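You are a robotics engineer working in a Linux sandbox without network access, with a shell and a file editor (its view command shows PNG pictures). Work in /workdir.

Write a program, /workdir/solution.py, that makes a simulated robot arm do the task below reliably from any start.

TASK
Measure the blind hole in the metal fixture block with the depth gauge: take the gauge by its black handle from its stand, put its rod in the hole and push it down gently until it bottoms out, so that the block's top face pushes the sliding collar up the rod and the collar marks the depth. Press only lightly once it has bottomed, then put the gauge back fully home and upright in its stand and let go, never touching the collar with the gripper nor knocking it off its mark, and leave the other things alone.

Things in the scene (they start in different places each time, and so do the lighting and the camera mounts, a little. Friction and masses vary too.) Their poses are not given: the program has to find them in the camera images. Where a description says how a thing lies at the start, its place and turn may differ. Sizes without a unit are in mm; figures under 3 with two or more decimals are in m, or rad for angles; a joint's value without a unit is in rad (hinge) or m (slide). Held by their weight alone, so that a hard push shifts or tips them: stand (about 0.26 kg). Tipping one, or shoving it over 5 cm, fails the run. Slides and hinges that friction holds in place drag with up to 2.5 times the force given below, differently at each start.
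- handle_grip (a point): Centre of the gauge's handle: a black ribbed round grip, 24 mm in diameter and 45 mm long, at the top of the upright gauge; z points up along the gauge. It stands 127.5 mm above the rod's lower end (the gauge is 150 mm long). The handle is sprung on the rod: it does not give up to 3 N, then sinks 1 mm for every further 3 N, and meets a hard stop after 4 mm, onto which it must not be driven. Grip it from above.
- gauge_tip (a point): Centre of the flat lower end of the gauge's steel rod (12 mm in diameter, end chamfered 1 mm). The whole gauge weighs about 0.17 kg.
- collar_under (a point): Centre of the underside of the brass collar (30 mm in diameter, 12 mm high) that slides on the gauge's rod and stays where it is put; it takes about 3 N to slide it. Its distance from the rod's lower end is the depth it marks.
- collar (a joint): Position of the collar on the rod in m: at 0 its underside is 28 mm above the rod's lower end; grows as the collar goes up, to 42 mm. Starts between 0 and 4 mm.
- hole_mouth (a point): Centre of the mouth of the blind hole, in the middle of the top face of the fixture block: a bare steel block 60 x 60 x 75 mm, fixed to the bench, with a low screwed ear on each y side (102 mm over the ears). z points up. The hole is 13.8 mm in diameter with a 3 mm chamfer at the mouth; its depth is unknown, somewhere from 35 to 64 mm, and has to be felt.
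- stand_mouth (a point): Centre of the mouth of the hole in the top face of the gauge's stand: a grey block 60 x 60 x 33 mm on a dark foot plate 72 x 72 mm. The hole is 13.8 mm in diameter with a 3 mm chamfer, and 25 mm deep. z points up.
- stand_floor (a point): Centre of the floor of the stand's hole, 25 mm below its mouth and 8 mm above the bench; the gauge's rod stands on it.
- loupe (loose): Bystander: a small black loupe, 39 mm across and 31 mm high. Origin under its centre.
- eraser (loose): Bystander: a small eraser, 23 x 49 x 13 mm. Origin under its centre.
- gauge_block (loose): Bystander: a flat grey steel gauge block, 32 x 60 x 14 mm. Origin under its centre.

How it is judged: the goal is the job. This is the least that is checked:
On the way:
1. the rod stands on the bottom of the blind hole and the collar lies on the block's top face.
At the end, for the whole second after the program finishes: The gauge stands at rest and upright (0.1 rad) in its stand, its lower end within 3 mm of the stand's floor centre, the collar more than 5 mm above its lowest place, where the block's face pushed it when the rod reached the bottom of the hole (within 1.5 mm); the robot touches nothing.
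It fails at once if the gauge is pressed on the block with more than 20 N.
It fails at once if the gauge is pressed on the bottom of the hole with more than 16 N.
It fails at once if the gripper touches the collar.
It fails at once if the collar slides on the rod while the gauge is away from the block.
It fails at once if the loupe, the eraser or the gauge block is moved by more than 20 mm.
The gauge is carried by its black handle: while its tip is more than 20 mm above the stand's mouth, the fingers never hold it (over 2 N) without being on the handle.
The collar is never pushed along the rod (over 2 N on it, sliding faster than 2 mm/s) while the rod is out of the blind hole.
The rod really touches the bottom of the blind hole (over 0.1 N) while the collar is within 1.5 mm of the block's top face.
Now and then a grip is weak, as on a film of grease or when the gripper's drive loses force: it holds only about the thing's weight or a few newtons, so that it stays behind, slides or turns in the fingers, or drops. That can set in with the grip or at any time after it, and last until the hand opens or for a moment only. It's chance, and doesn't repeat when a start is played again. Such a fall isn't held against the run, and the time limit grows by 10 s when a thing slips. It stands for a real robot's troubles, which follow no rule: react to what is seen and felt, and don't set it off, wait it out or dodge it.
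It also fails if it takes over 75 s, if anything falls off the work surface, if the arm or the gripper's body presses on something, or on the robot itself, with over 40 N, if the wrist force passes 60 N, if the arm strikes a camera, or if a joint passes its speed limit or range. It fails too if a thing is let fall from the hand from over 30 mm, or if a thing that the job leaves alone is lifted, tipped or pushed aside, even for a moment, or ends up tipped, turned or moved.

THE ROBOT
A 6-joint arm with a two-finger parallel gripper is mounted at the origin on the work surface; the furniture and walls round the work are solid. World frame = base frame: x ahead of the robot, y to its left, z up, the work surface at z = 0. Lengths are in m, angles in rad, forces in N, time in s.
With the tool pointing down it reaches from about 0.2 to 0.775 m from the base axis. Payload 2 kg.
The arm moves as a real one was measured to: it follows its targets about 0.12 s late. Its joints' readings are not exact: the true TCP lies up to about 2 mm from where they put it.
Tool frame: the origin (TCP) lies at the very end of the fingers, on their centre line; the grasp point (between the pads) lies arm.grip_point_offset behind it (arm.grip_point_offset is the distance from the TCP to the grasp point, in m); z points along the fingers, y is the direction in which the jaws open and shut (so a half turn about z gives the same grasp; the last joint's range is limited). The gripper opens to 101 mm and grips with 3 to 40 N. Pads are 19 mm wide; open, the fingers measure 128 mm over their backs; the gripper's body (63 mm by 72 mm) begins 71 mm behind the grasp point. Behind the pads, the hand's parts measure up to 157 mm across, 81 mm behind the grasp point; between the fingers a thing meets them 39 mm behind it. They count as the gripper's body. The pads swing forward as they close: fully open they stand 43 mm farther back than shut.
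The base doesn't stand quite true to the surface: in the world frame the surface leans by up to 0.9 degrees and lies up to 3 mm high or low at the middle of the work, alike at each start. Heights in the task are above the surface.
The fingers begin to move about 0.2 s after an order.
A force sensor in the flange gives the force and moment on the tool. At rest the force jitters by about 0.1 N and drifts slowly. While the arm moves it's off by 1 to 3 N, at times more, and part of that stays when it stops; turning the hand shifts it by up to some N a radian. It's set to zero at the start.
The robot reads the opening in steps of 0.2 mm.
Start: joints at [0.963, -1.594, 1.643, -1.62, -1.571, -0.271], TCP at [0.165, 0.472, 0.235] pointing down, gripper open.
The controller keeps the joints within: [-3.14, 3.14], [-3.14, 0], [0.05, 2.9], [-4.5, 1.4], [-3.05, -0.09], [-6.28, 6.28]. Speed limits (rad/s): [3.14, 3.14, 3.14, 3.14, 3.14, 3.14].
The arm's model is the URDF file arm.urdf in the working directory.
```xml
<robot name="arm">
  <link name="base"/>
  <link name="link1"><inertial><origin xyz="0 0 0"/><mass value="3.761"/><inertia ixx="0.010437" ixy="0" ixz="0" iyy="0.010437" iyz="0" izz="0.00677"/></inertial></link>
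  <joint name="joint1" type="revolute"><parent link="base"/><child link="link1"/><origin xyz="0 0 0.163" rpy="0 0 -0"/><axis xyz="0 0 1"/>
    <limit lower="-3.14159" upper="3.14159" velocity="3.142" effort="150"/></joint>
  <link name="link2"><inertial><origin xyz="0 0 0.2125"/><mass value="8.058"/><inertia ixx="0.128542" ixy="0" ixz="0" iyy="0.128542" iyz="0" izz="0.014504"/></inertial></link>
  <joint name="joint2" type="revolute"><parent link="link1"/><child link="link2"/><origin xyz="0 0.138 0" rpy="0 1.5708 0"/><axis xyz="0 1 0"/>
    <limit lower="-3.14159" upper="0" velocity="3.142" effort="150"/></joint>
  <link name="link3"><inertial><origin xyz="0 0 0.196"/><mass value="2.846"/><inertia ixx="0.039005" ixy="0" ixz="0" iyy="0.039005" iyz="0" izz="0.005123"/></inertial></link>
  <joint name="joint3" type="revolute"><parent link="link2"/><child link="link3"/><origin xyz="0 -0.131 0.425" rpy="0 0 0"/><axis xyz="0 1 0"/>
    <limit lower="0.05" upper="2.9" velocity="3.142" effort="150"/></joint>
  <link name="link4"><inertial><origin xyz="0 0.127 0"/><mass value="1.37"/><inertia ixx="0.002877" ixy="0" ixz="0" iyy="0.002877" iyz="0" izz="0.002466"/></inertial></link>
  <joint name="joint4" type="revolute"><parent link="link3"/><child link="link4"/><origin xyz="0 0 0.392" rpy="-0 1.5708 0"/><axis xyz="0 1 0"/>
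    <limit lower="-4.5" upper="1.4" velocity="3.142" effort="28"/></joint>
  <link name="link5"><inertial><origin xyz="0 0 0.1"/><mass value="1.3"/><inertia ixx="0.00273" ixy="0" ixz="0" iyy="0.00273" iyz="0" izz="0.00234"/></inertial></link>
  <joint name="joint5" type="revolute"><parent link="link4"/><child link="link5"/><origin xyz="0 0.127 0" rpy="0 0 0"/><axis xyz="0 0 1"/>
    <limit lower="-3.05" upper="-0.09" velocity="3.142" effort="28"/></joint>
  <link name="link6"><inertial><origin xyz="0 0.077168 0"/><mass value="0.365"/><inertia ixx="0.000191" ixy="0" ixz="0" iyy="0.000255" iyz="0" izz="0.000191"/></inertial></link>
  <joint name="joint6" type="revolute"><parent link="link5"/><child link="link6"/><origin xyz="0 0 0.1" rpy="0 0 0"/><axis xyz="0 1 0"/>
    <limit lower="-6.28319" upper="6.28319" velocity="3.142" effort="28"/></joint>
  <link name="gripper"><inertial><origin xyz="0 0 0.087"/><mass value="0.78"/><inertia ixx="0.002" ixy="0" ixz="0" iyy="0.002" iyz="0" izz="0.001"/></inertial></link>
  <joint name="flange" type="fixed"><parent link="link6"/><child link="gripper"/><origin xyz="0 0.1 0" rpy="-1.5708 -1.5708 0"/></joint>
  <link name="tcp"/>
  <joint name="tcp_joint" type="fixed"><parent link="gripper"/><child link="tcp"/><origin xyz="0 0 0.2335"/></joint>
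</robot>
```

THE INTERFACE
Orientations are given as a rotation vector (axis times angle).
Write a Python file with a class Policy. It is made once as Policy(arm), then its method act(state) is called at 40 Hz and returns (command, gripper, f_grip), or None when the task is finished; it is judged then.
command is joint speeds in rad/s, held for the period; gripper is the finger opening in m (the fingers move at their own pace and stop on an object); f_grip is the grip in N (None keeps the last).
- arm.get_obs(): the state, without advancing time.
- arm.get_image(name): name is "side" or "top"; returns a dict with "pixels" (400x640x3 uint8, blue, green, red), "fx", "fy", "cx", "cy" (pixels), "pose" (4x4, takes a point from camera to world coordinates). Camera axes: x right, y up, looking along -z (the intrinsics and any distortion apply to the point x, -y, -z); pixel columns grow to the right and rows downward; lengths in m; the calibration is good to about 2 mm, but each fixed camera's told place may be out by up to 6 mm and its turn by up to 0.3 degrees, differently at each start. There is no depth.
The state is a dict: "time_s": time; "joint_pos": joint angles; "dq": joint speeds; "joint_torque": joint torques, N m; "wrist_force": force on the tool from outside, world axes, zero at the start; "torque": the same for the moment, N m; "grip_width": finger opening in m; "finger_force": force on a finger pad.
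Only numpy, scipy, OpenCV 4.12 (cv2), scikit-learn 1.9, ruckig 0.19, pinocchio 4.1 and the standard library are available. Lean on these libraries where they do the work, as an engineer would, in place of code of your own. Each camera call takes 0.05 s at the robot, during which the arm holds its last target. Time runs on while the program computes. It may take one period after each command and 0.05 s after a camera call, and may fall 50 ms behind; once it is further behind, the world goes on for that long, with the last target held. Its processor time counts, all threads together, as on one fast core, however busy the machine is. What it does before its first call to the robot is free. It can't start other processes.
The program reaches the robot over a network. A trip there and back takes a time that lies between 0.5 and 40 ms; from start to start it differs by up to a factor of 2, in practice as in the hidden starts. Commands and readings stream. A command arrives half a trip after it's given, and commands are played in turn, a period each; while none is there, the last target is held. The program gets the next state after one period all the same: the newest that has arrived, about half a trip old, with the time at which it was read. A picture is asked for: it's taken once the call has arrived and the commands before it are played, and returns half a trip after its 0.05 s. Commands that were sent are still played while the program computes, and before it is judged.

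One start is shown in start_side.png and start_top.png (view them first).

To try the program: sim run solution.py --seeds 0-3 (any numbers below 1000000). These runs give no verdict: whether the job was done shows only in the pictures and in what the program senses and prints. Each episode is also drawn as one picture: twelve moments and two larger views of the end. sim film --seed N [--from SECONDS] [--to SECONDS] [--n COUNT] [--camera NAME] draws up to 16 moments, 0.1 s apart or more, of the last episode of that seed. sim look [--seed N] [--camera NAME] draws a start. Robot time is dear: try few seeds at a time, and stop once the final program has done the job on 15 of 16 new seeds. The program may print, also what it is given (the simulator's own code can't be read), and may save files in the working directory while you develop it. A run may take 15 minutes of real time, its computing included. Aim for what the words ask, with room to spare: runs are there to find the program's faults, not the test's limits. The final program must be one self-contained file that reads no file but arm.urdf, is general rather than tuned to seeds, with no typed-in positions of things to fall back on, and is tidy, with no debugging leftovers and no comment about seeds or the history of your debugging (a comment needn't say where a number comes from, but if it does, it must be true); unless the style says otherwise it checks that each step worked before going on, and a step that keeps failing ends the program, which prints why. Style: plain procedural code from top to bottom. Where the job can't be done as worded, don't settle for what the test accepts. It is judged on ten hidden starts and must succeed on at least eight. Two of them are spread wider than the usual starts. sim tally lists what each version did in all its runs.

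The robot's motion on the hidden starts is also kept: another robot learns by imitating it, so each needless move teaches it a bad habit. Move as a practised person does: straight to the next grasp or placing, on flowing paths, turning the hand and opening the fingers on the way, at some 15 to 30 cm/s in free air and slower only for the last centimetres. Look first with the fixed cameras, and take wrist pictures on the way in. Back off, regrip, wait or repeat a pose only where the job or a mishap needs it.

```bash
cd /workdir; ls -la; sim --help; nproc
```

View /workdir/start_side.png

View /workdir/start_top.png

```text
total 628
drwxr-xr-x  3 agent agent   4096 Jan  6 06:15 .
drwxr-xr-x 23 root  root    4096 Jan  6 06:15 ..
-rw-r--r--  1 agent agent   2854 Jan  1  1970 arm.urdf
drwxr-xr-x  2 agent agent   4096 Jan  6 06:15 pics
-rw-r--r--  1 agent agent 329859 Jan  1  1970 start_side.png
-rw-r--r--  1 agent agent 292412 Jan  1  1970 start_top.png
usage: sim [-h] {run,look,film,tally} ...

positional arguments:
  {run,look,film,tally}

options:
  -h, --help            show this help message and exit
4
```

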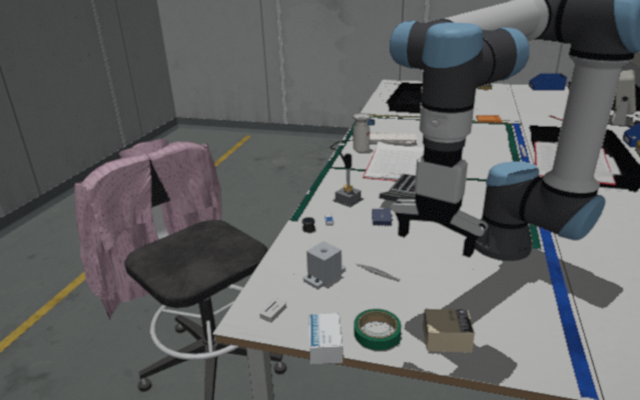

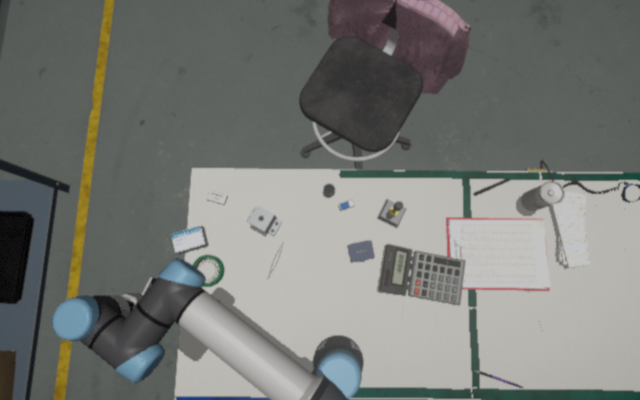

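```bash
cd /workdir; for c in run look film tally; do sim $c --help; done; ls pics; cat arm.urdf | head -5; python -c "import sys;print(sys.version)"; python -c "import matplotlib"; sim look --seed 1; ls pics
```

```text
usage: sim run [-h] [--seeds SEEDS] [--film] program

positional arguments:
  program

options:
  -h, --help     show this help message and exit
  --seeds SEEDS
  --film
usage: sim look [-h] [--seed SEED] [--camera CAMERA]

options:
  -h, --help       show this help message and exit
  --seed SEED
  --camera CAMERA
usage: sim film [-h] [--seed SEED] [--from START] [--to STOP] [--n N]
                [--camera CAMERA]

options:
  -h, --help       show this help message and exit
  --seed SEED
  --from START
  --to STOP
  --n N
  --camera CAMERA
usage: sim tally [-h] [program]

positional arguments:
  program

options:
  -h, --help  show this help message and exit
<robot name="arm">
  <link name="base"/>
  <link name="link1"><inertial><origin xyz="0 0 0"/><mass value="3.761"/><inertia ixx="0.010437" ixy="0" ixz="0" iyy="0.010437" iyz="0" izz="0.00677"/></inertial></link>
  <joint name="joint1" type="revolute"><parent link="base"/><child link="link1"/><origin xyz="0 0 0.163" rpy="0 0 -0"/><axis xyz="0 0 1"/>
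    <limit lower="-3.14159" upper="3.14159" velocity="3.142" effort="150"/></joint>
3.13.15 (main, Aug  5 2026, 12:25:43) [GCC 15.3.0]
picture: /workdir/pics/look_1.png
look_1.png
Traceback (most recent call last):
  File "<string>", line 1, in <module>
    import matplotlib
ModuleNotFoundError: No module named 'matplotlib'
```

View /workdir/pics/look_1.png

```bash
cd /workdir; mkdir -p dev data; cat > dev/grab.py <<'E'
import numpy as np, pickle, time, os
class Policy:
    def __init__(s, arm):
        s.arm=arm
        print([a for a in dir(arm) if not a.startswith('_')], arm.grip_point_offset)
    def act(s, st):
        ims={n:[s.arm.get_image(n) for _ in range(3)] for n in ('side','top')}
        k=len(os.listdir('/workdir/data'))
        pickle.dump((ims,st),open('/workdir/data/s%03d.pkl'%k,'wb'))
        print(k, st)
        for n in ims: print({a:b for a,b in ims[n][0].items() if a!='pixels'})
        return None
E
sim run dev/grab.py --seeds 0-1; ls data pics
```

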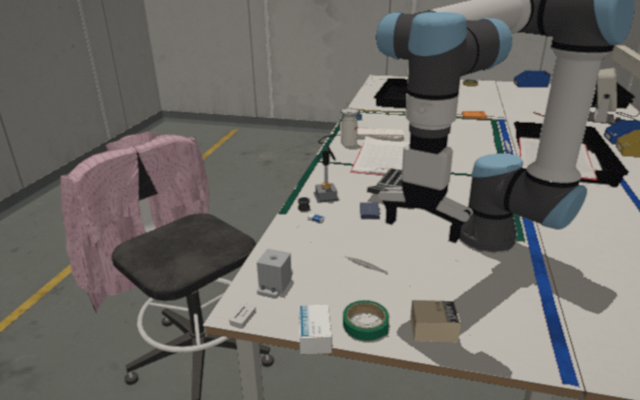

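```text
seed 0: ran (1.73 s)
  peaks (forces smoothed over 0.04 s; joint_speed as a share of its limit): {'wrist_N': 0.02, 'joint_speed': 0.0}
  printed:
    ['MotionError', 'get_image', 'get_obs', 'grip_point_offset'] 0.015
    1 {'time_s': 0.0, 'joint_pos': array([ 0.9627  , -1.5939  ,  1.6434  , -1.6203  , -1.5708  , -0.271308]), 'dq': array([ 0.00075964, -0.00046147, -0.00137068, -0.00065725, -0.00083982,
            0.00025387]), 'joint_torque': array([ 3.43454126e-01, -2.18075540e+01, -2.24732465e+01, -2.41007459e+00,
            8.10848996e-03,  1.29740883e-02]), 'wrist_force': array([0., 0., 0.]), 'torque': array([-2.99880770e-05, -4.21941824e-04,  2.55236997e-04]), 'finger_force': 0.0, 'grip_width': 0.1008}
    {'fx': 485.8633807731624, 'fy': 485.8633807731624, 'cx': 321.93439374753143, 'cy': 194.3217254385982, 'pose': array([[-0.96749979,  0.0883186 , -0.23694723,  0.13665706],
           [-0.25163358, -0.42887292,  0.86761083,  1.18934669],
           [-0.02499408,  0.89903718,  0.43715838,  0.68651685],
           [ 0.        ,  0.        ,  0.        ,  1.        ]])}
    {'fx': 437.85422644041995, 'fy': 437.85422644041995, 'cx': 325.38928397585175, 'cy': 195.7517864994333, 'pose': array([[ 2.57387859e-03,  9.80252973e-01, -1.97730838e-01,
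             2.13061477e-01],
           [-9.99996473e-01,  2.39348877e-03, -1.15128746e-03,
             5.50693627e-02],
           [-6.55286418e-04,  1.97733103e-01,  9.80255676e-01,
             1.39186646e+00],
           [ 0.00000000e+00,  0.00000000e+00,  0.00000000e+00,
             1.00000000e+00]])}
seed 1: ran (1.73 s)
  peaks (forces smoothed over 0.04 s; joint_speed as a share of its limit): {'wrist_N': 0.02, 'joint_speed': 0.0}
  printed:
    ['MotionError', 'get_image', 'get_obs', 'grip_point_offset'] 0.015
    0 {'time_s': 0.0, 'joint_pos': array([ 0.9627  , -1.5939  ,  1.6434  , -1.6203  , -1.5708  , -0.271296]), 'dq': array([-0.00021024,  0.00022222, -0.00116382, -0.00013191,  0.00185903,
            0.00147762]), 'joint_torque': array([  0.35042823, -21.84972636, -22.45732914,  -2.40529852,
             0.04364697,   0.03005873]), 'wrist_force': array([0., 0., 0.]), 'torque': array([0.00489055, 0.00326018, 0.00184281]), 'finger_force': 0.0, 'grip_width': 0.1008}
    {'fx': 485.8633807731624, 'fy': 485.8633807731624, 'cx': 321.93439374753143, 'cy': 194.3217254385982, 'pose': array([[-0.97174573,  0.09035858, -0.21804946,  0.15396692],
           [-0.23524863, -0.44589414,  0.86361826,  1.1942673 ],
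           [-0.01919165,  0.89051319,  0.45455246,  0.7099384 ],
           [ 0.        ,  0.        ,  0.        ,  1.        ]])}
    {'fx': 437.85422644041995, 'fy': 437.85422644041995, 'cx': 325.38928397585175, 'cy': 195.7517864994333, 'pose': array([[-1.90928206e-02,  9.84626929e-01, -1.73623946e-01,
             2.12890313e-01],
           [-9.99817660e-01, -1.87451232e-02,  3.64227451e-03,
             4.43924762e-02],
           [ 3.31679297e-04,  1.73661829e-01,  9.84805290e-01,
             1.38734786e+00],
           [ 0.00000000e+00,  0.00000000e+00,  0.00000000e+00,
             1.00000000e+00]])}
2 run
data:
s000.pkl
s001.pkl

pics:
look_1.png
```

```bash
cd /workdir; rm data/*; cat > dev/grab.py <<'E'
import numpy as np, pickle
class Policy:
    def __init__(s, arm):
        s.arm=arm
    def act(s, st):
        ims={n:[s.arm.get_image(n) for _ in range(2)] for n in ('side','top')}
        k='%07d'%abs(ims['side'][0]['pose'][0,3]*1e7)
        pickle.dump((ims,st),open('/workdir/data/k%s.pkl'%k,'wb'))
        print('KEY',k)
        return None
E
sim run dev/grab.py --seeds 0-23 | awk '/^seed/{s=$2; sub(":","",s)} /KEY/{printf "mv data/k%s.pkl data/s%03d.pkl\n",$2,s}' | sh; ls data pics
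cat > dev/mont.py <<'E'
import pickle,cv2,numpy as np,glob
fs=sorted(glob.glob('data/s*.pkl'))
for n,(x0,x1,y0,y1) in dict(side=(200,440,130,330),top=(190,470,140,300)).items():
    T=[pickle.load(open(f,'rb'))[0][n][0]['pixels'][y0:y1,x0:x1] for f in fs]
    M=np.vstack([np.hstack(T[i:i+6]) for i in range(0,24,6)])
    cv2.imwrite(f'pics/m_{n}.png',cv2.resize(M,None,fx=1.25,fy=1.25,interpolation=cv2.INTER_CUBIC))
E
python dev/mont.py
```

View /workdir/pics/m_side.png

View /workdir/pics/m_top.png

```text
data:
s000.pkl
s001.pkl
s002.pkl
s003.pkl
s004.pkl
s005.pkl
s006.pkl
s007.pkl
s008.pkl
s009.pkl
s010.pkl
s011.pkl
s012.pkl
s013.pkl
s014.pkl
s015.pkl
s016.pkl
s017.pkl
s018.pkl
s019.pkl
s020.pkl
s021.pkl
s022.pkl
s023.pkl

pics:
look_1.png
```

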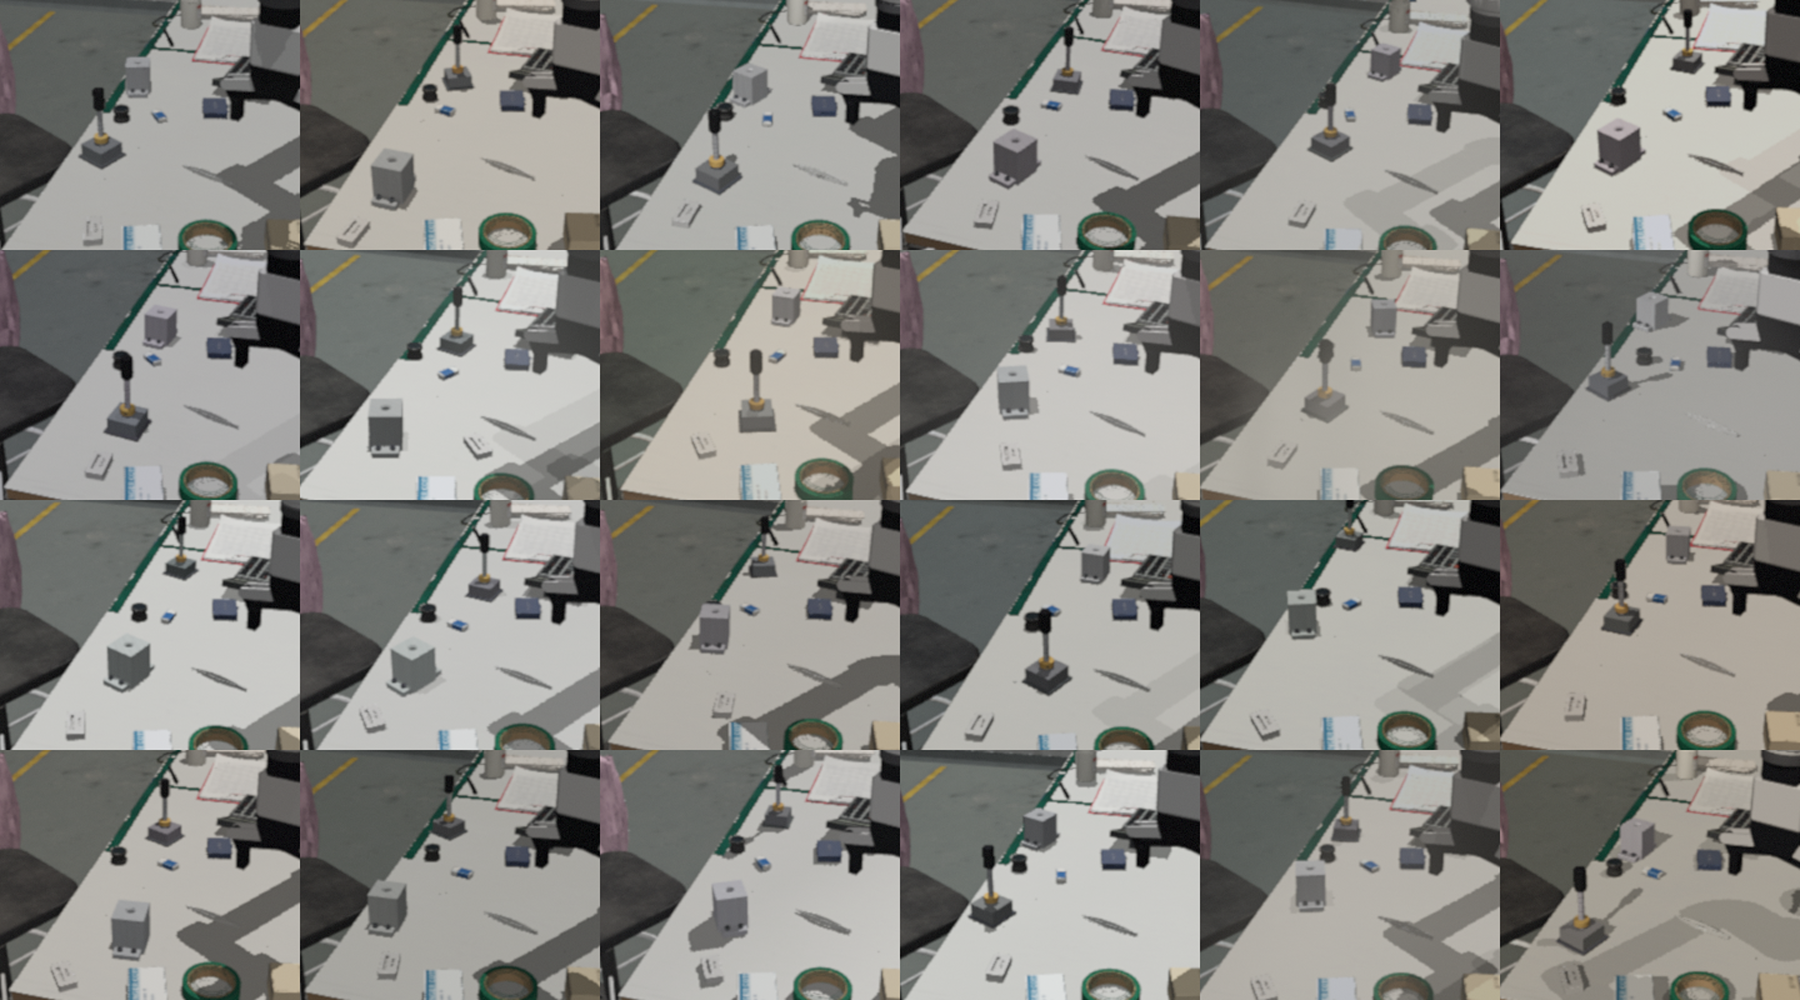

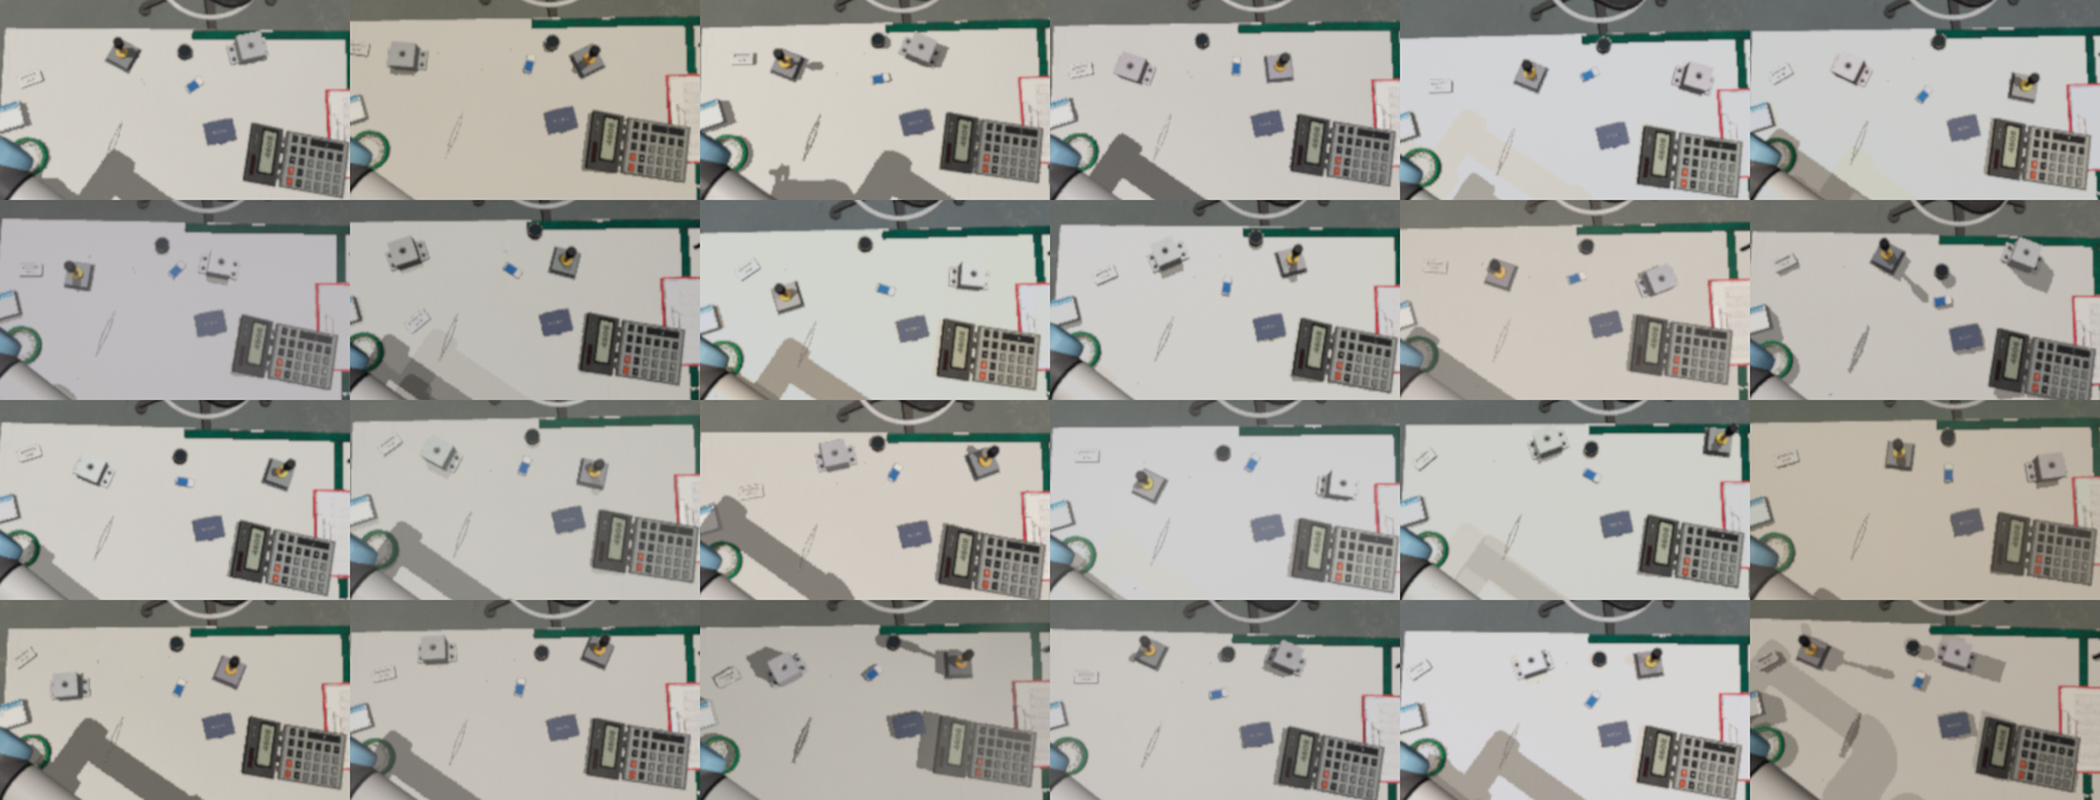

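```bash
cd /workdir; cat > dev/z.py <<'E'
import pickle,cv2,numpy as np,glob
R=[]
for k in (1,8,23):
    ims=pickle.load(open('data/s%03d.pkl'%k,'rb'))[0]
    a=ims['side'][0]['pixels'][140:300,240:400]; b=ims['top'][0]['pixels'][160:240,220:430]
    print(np.std(ims['top'][0]['pixels'].astype(float)-ims['top'][1]['pixels']))
    a=cv2.resize(a,None,fx=4,fy=4,interpolation=cv2.INTER_CUBIC); b=cv2.resize(b,(1260,480),interpolation=cv2.INTER_CUBIC)
    R.append(np.hstack([a,np.vstack([b,np.zeros((160,1260,3),np.uint8)])]))
cv2.imwrite('pics/z.png',np.vstack(R))
E
python dev/z.py
```

View /workdir/pics/z.png

```text
1.1563877586736955
1.1187114565752176
1.2213992232209505
```

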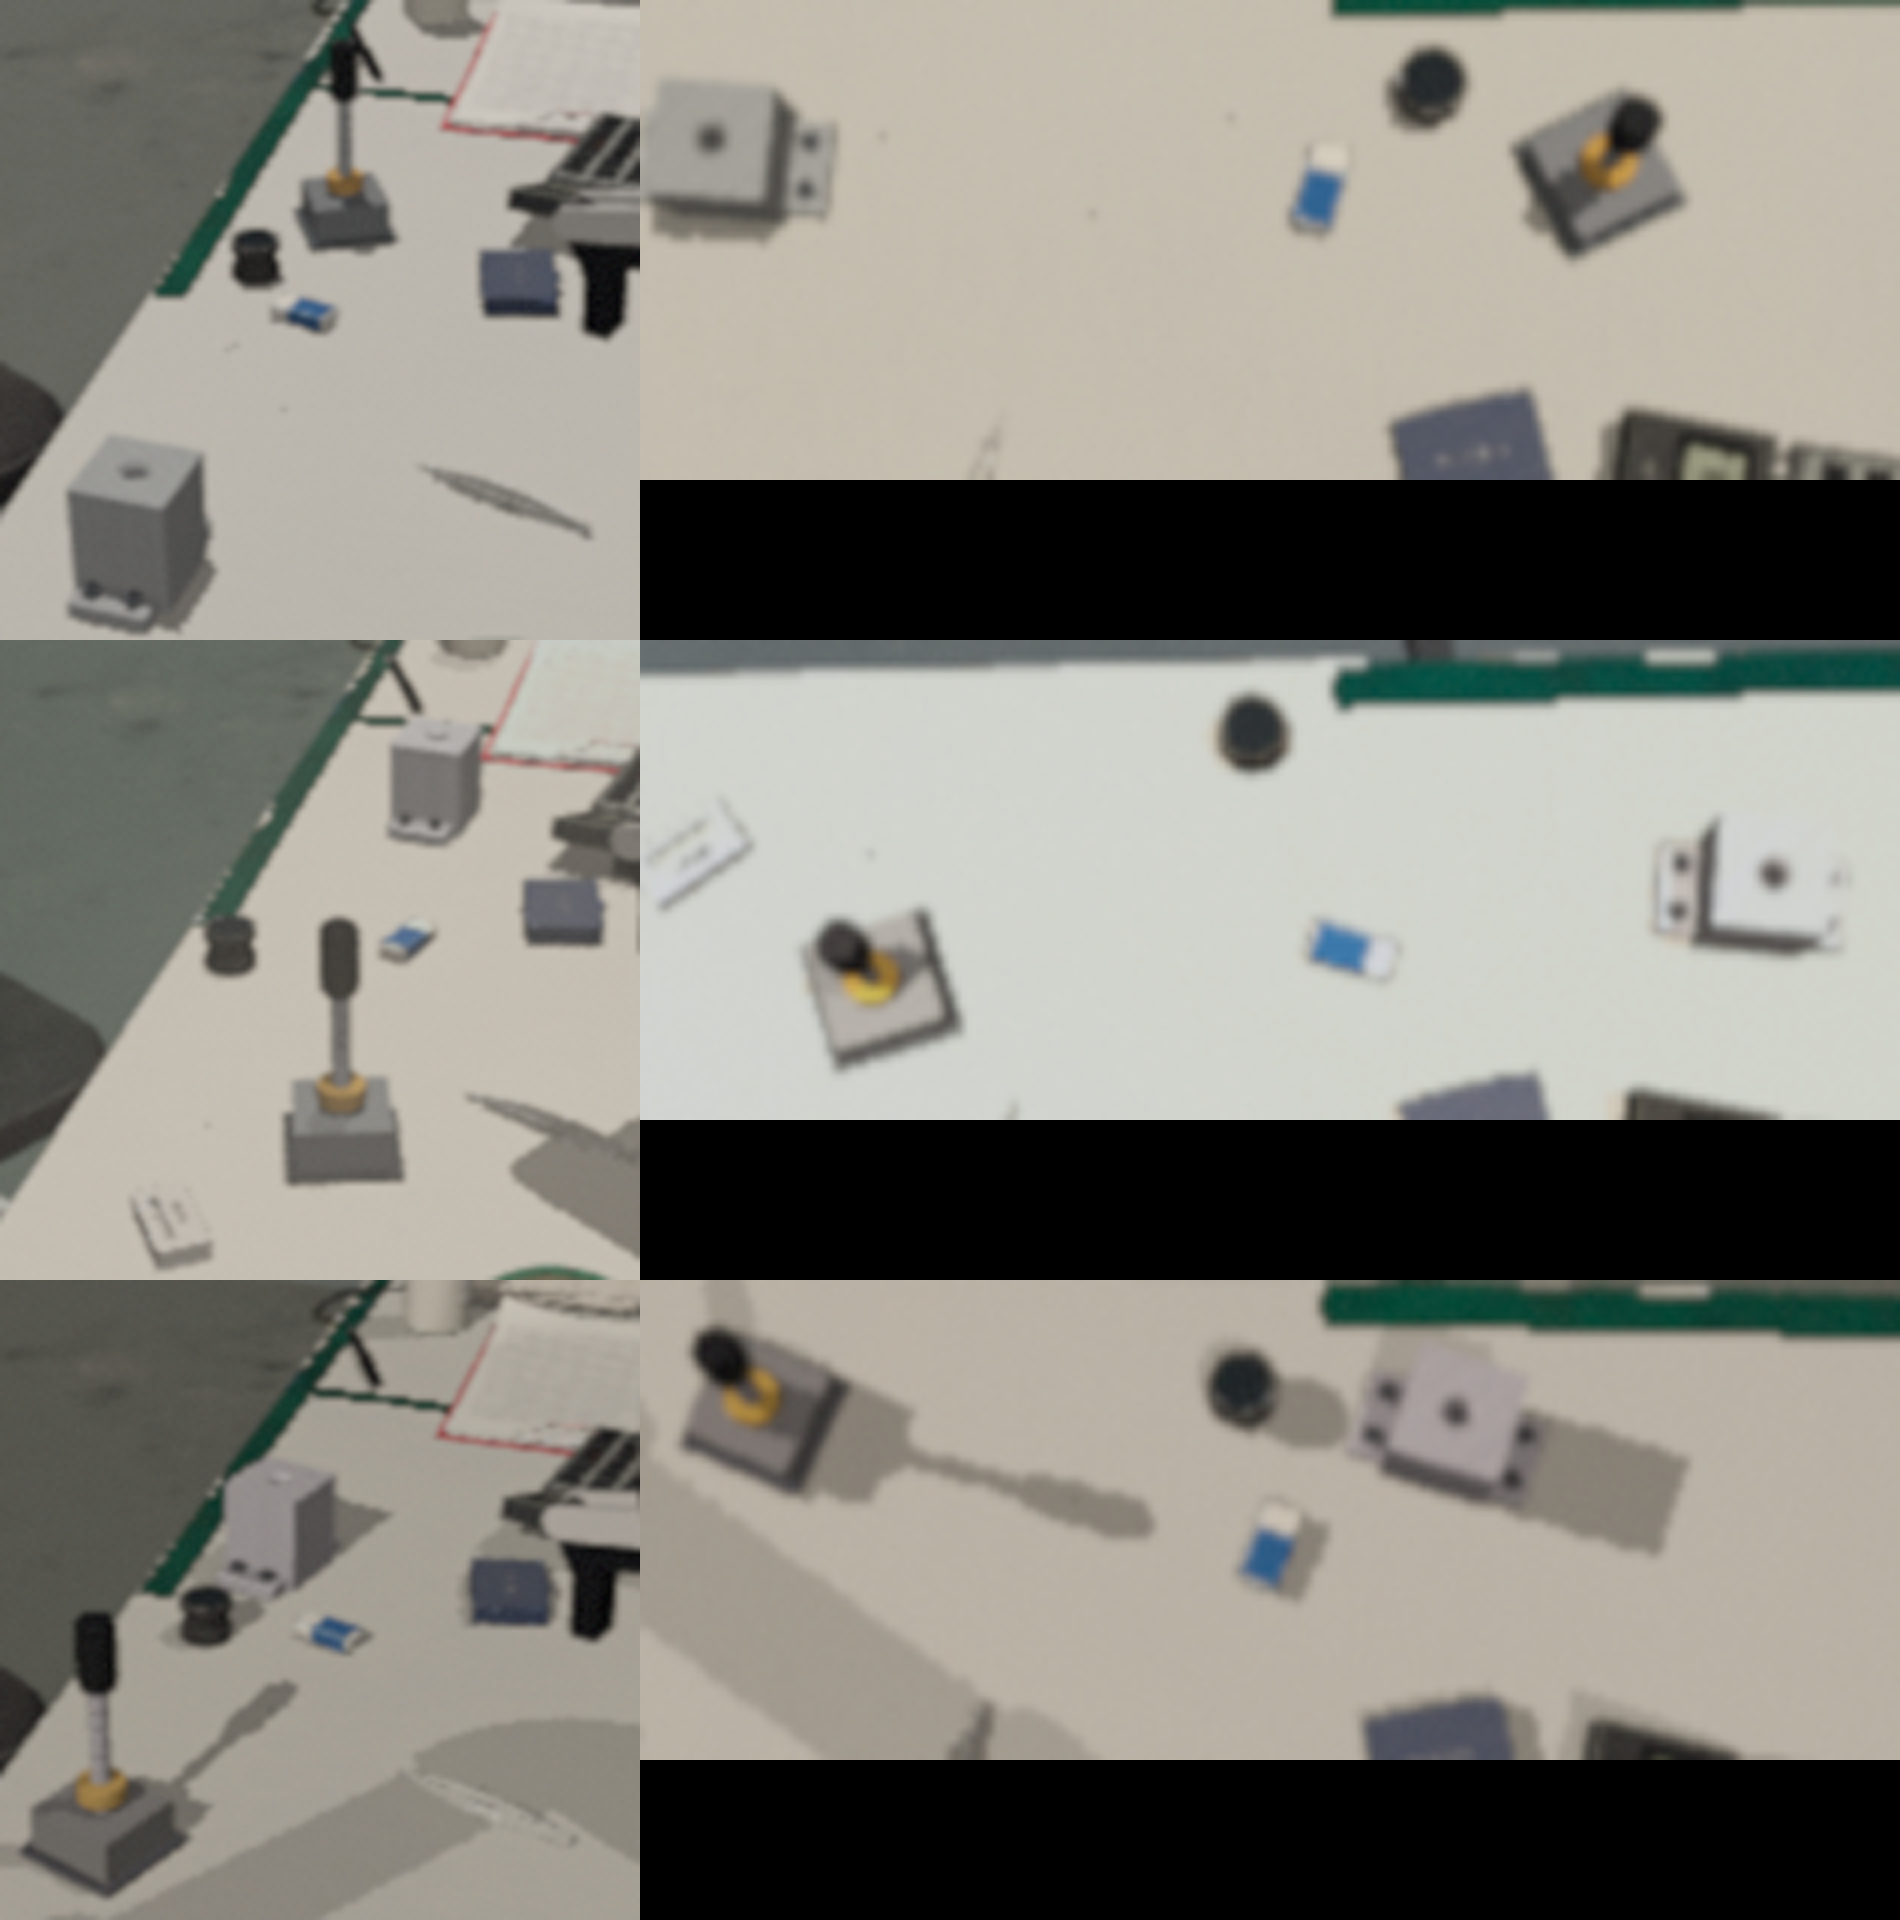

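```bash
cd /workdir; cat > dev/gt.py <<'E'
import pickle,cv2,numpy as np,glob
def proj(c,P):
    p=(P-c['pose'][:3,3])@c['pose'][:3,:3]
    return np.stack([c['cx']+c['fx']*p[...,0]/-p[...,2],c['cy']+c['fy']*p[...,1]/p[...,2]],-1)
fs=sorted(glob.glob('data/s*.pkl'))
xs=np.arange(0.7,-0.1,-0.002); ys=np.arange(0.6,-0.8,-0.002)
G=np.stack([*np.meshgrid(xs,ys,indexing='ij'),np.zeros((len(xs),len(ys)))],-1)
out=[]
for n in ('top','side'):
    R=[]
    for f in fs:
        c=pickle.load(open(f,'rb'))[0][n][0]
        uv=proj(c,G).astype(np.float32)
        R.append(cv2.remap(c['pixels'],uv[...,0],uv[...,1],cv2.INTER_CUBIC))
    out.append(np.hstack([R[1],np.mean(R,0).astype(np.uint8)]))
    g=[cv2.cvtColor(r,cv2.COLOR_BGR2GRAY).astype(np.float32) for r in R]
    for (x,y) in ([(0.35,-0.25),(0.6,-0.36),(0.33,-0.04)] if n=='top' else [(0.33,-0.04),(0.47,-0.33)]):
        i=int((0.7-x)/.002);j=int((0.6-y)/.002);S=[]
        for a in g:
            m=cv2.matchTemplate(a[i-40:i+40,j-50:j+50],g[1][i-25:i+25,j-25:j+25],cv2.TM_CCOEFF_NORMED)
            m=cv2.resize(m,None,fx=8,fy=8,interpolation=cv2.INTER_CUBIC)
            S.append(np.array(np.unravel_index(m.argmax(),m.shape))/8*-2)
        S=np.array(S);S-=np.median(S,0);print(n,x,y,S.std(0));print(np.round(S.T,1))
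cv2.imwrite('pics/z.png',np.vstack(out))
E
python dev/gt.py
```

View /workdir/pics/z.png

```text
top 0.35 -0.25 [3.83773242 4.33713775]
[[ 2.1 -4.6  4.4  0.1 -7.6 -4.6  1.9  2.4 -1.6  6.1 -0.6 -8.1 -1.4  3.9
   0.1 -3.9 -3.4 -5.9  1.9  4.1 -0.1  4.1 -2.1  0.1]
 [-1.6  7.1 -0.4 -7.4  1.9 -0.1 -4.1 -1.4 -3.9  1.4  2.1 -2.1  3.9  0.1
   4.6  2.1 -6.4  2.1  5.9  7.1 -8.6  3.9 -3.6 -4.6]]
top 0.6 -0.36 [4.20749528 8.8622206 ]
[[ 3.9 -5.4  5.9  1.4 -7.9 -2.1  3.4  4.1 -0.4  7.6 -0.6 -7.6 -0.4  5.6
   0.1 -0.6 -0.4 -5.9  0.4  5.4  0.4  6.4 -1.4 -0.1]
 [-2.1  6.9 -1.6 -7.4  0.4 -1.9 -5.9  0.1 -4.1 -0.1  1.6 -1.6  2.6 -0.1
   6.1  2.1 38.1  1.9  7.4  7.9 -8.4  2.1 -5.6 -5.6]]
top 0.33 -0.04 [3.78175215 4.17997873]
[[ 3.6 -4.9  4.4  0.4 -6.1 -1.4  0.4  2.4 -0.4  5.9  0.1 -9.9 -0.1  3.9
  -0.1 -0.4 -3.6 -6.4  2.1  4.1 -0.1  4.1 -1.6  0.1]
 [-2.9  7.1 -1.9 -7.6 -0.1 -0.1 -4.1 -1.6 -4.1  0.1  2.4 -4.4  2.9  0.4
   4.6  2.6 -5.9  0.6  3.6  6.4  3.9  6.9 -3.9 -5.9]]
side 0.33 -0.04 [4.58196002 9.15377289]
[[ -1.   -3.8   4.8   3.2   1.   -0.5   0.5   3.5  -2.5  -0.5  -0.8  11.2
    1.8  -4.2   5.5  -6.    2.   -3.    1.    7.8   8.5  -9.2  -1.2  -0.5]
 [ 14.4  -3.6  14.4 -12.4   6.4  -0.4  -0.1   0.1 -18.4  21.1  13.1  -6.9
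   -1.1  -4.6   1.6   5.6  -8.4 -12.6   7.4   2.9  -2.6   7.4   1.1  -0.1]]
side 0.47 -0.33 [22.61333339 27.92565154]
[[ 23.6  -3.6   5.9   6.1 -33.9  27.4 -33.9   9.6 -33.9  27.4 -33.9  19.6
  -28.1 -33.9 -26.4  27.4   5.4 -33.9  -1.9   3.4   1.9  -7.1  27.4  -2.6]
 [ 31.8 -18.    9.5 -29.2  -2.  -33.5  28.2  31.8 -37.   16.5  -0.2 -36.5
  -21.5 -28.   31.8  31.8 -51.5 -28.2   0.2  31.8 -29.2  31.8   0.2  31.8]]
```

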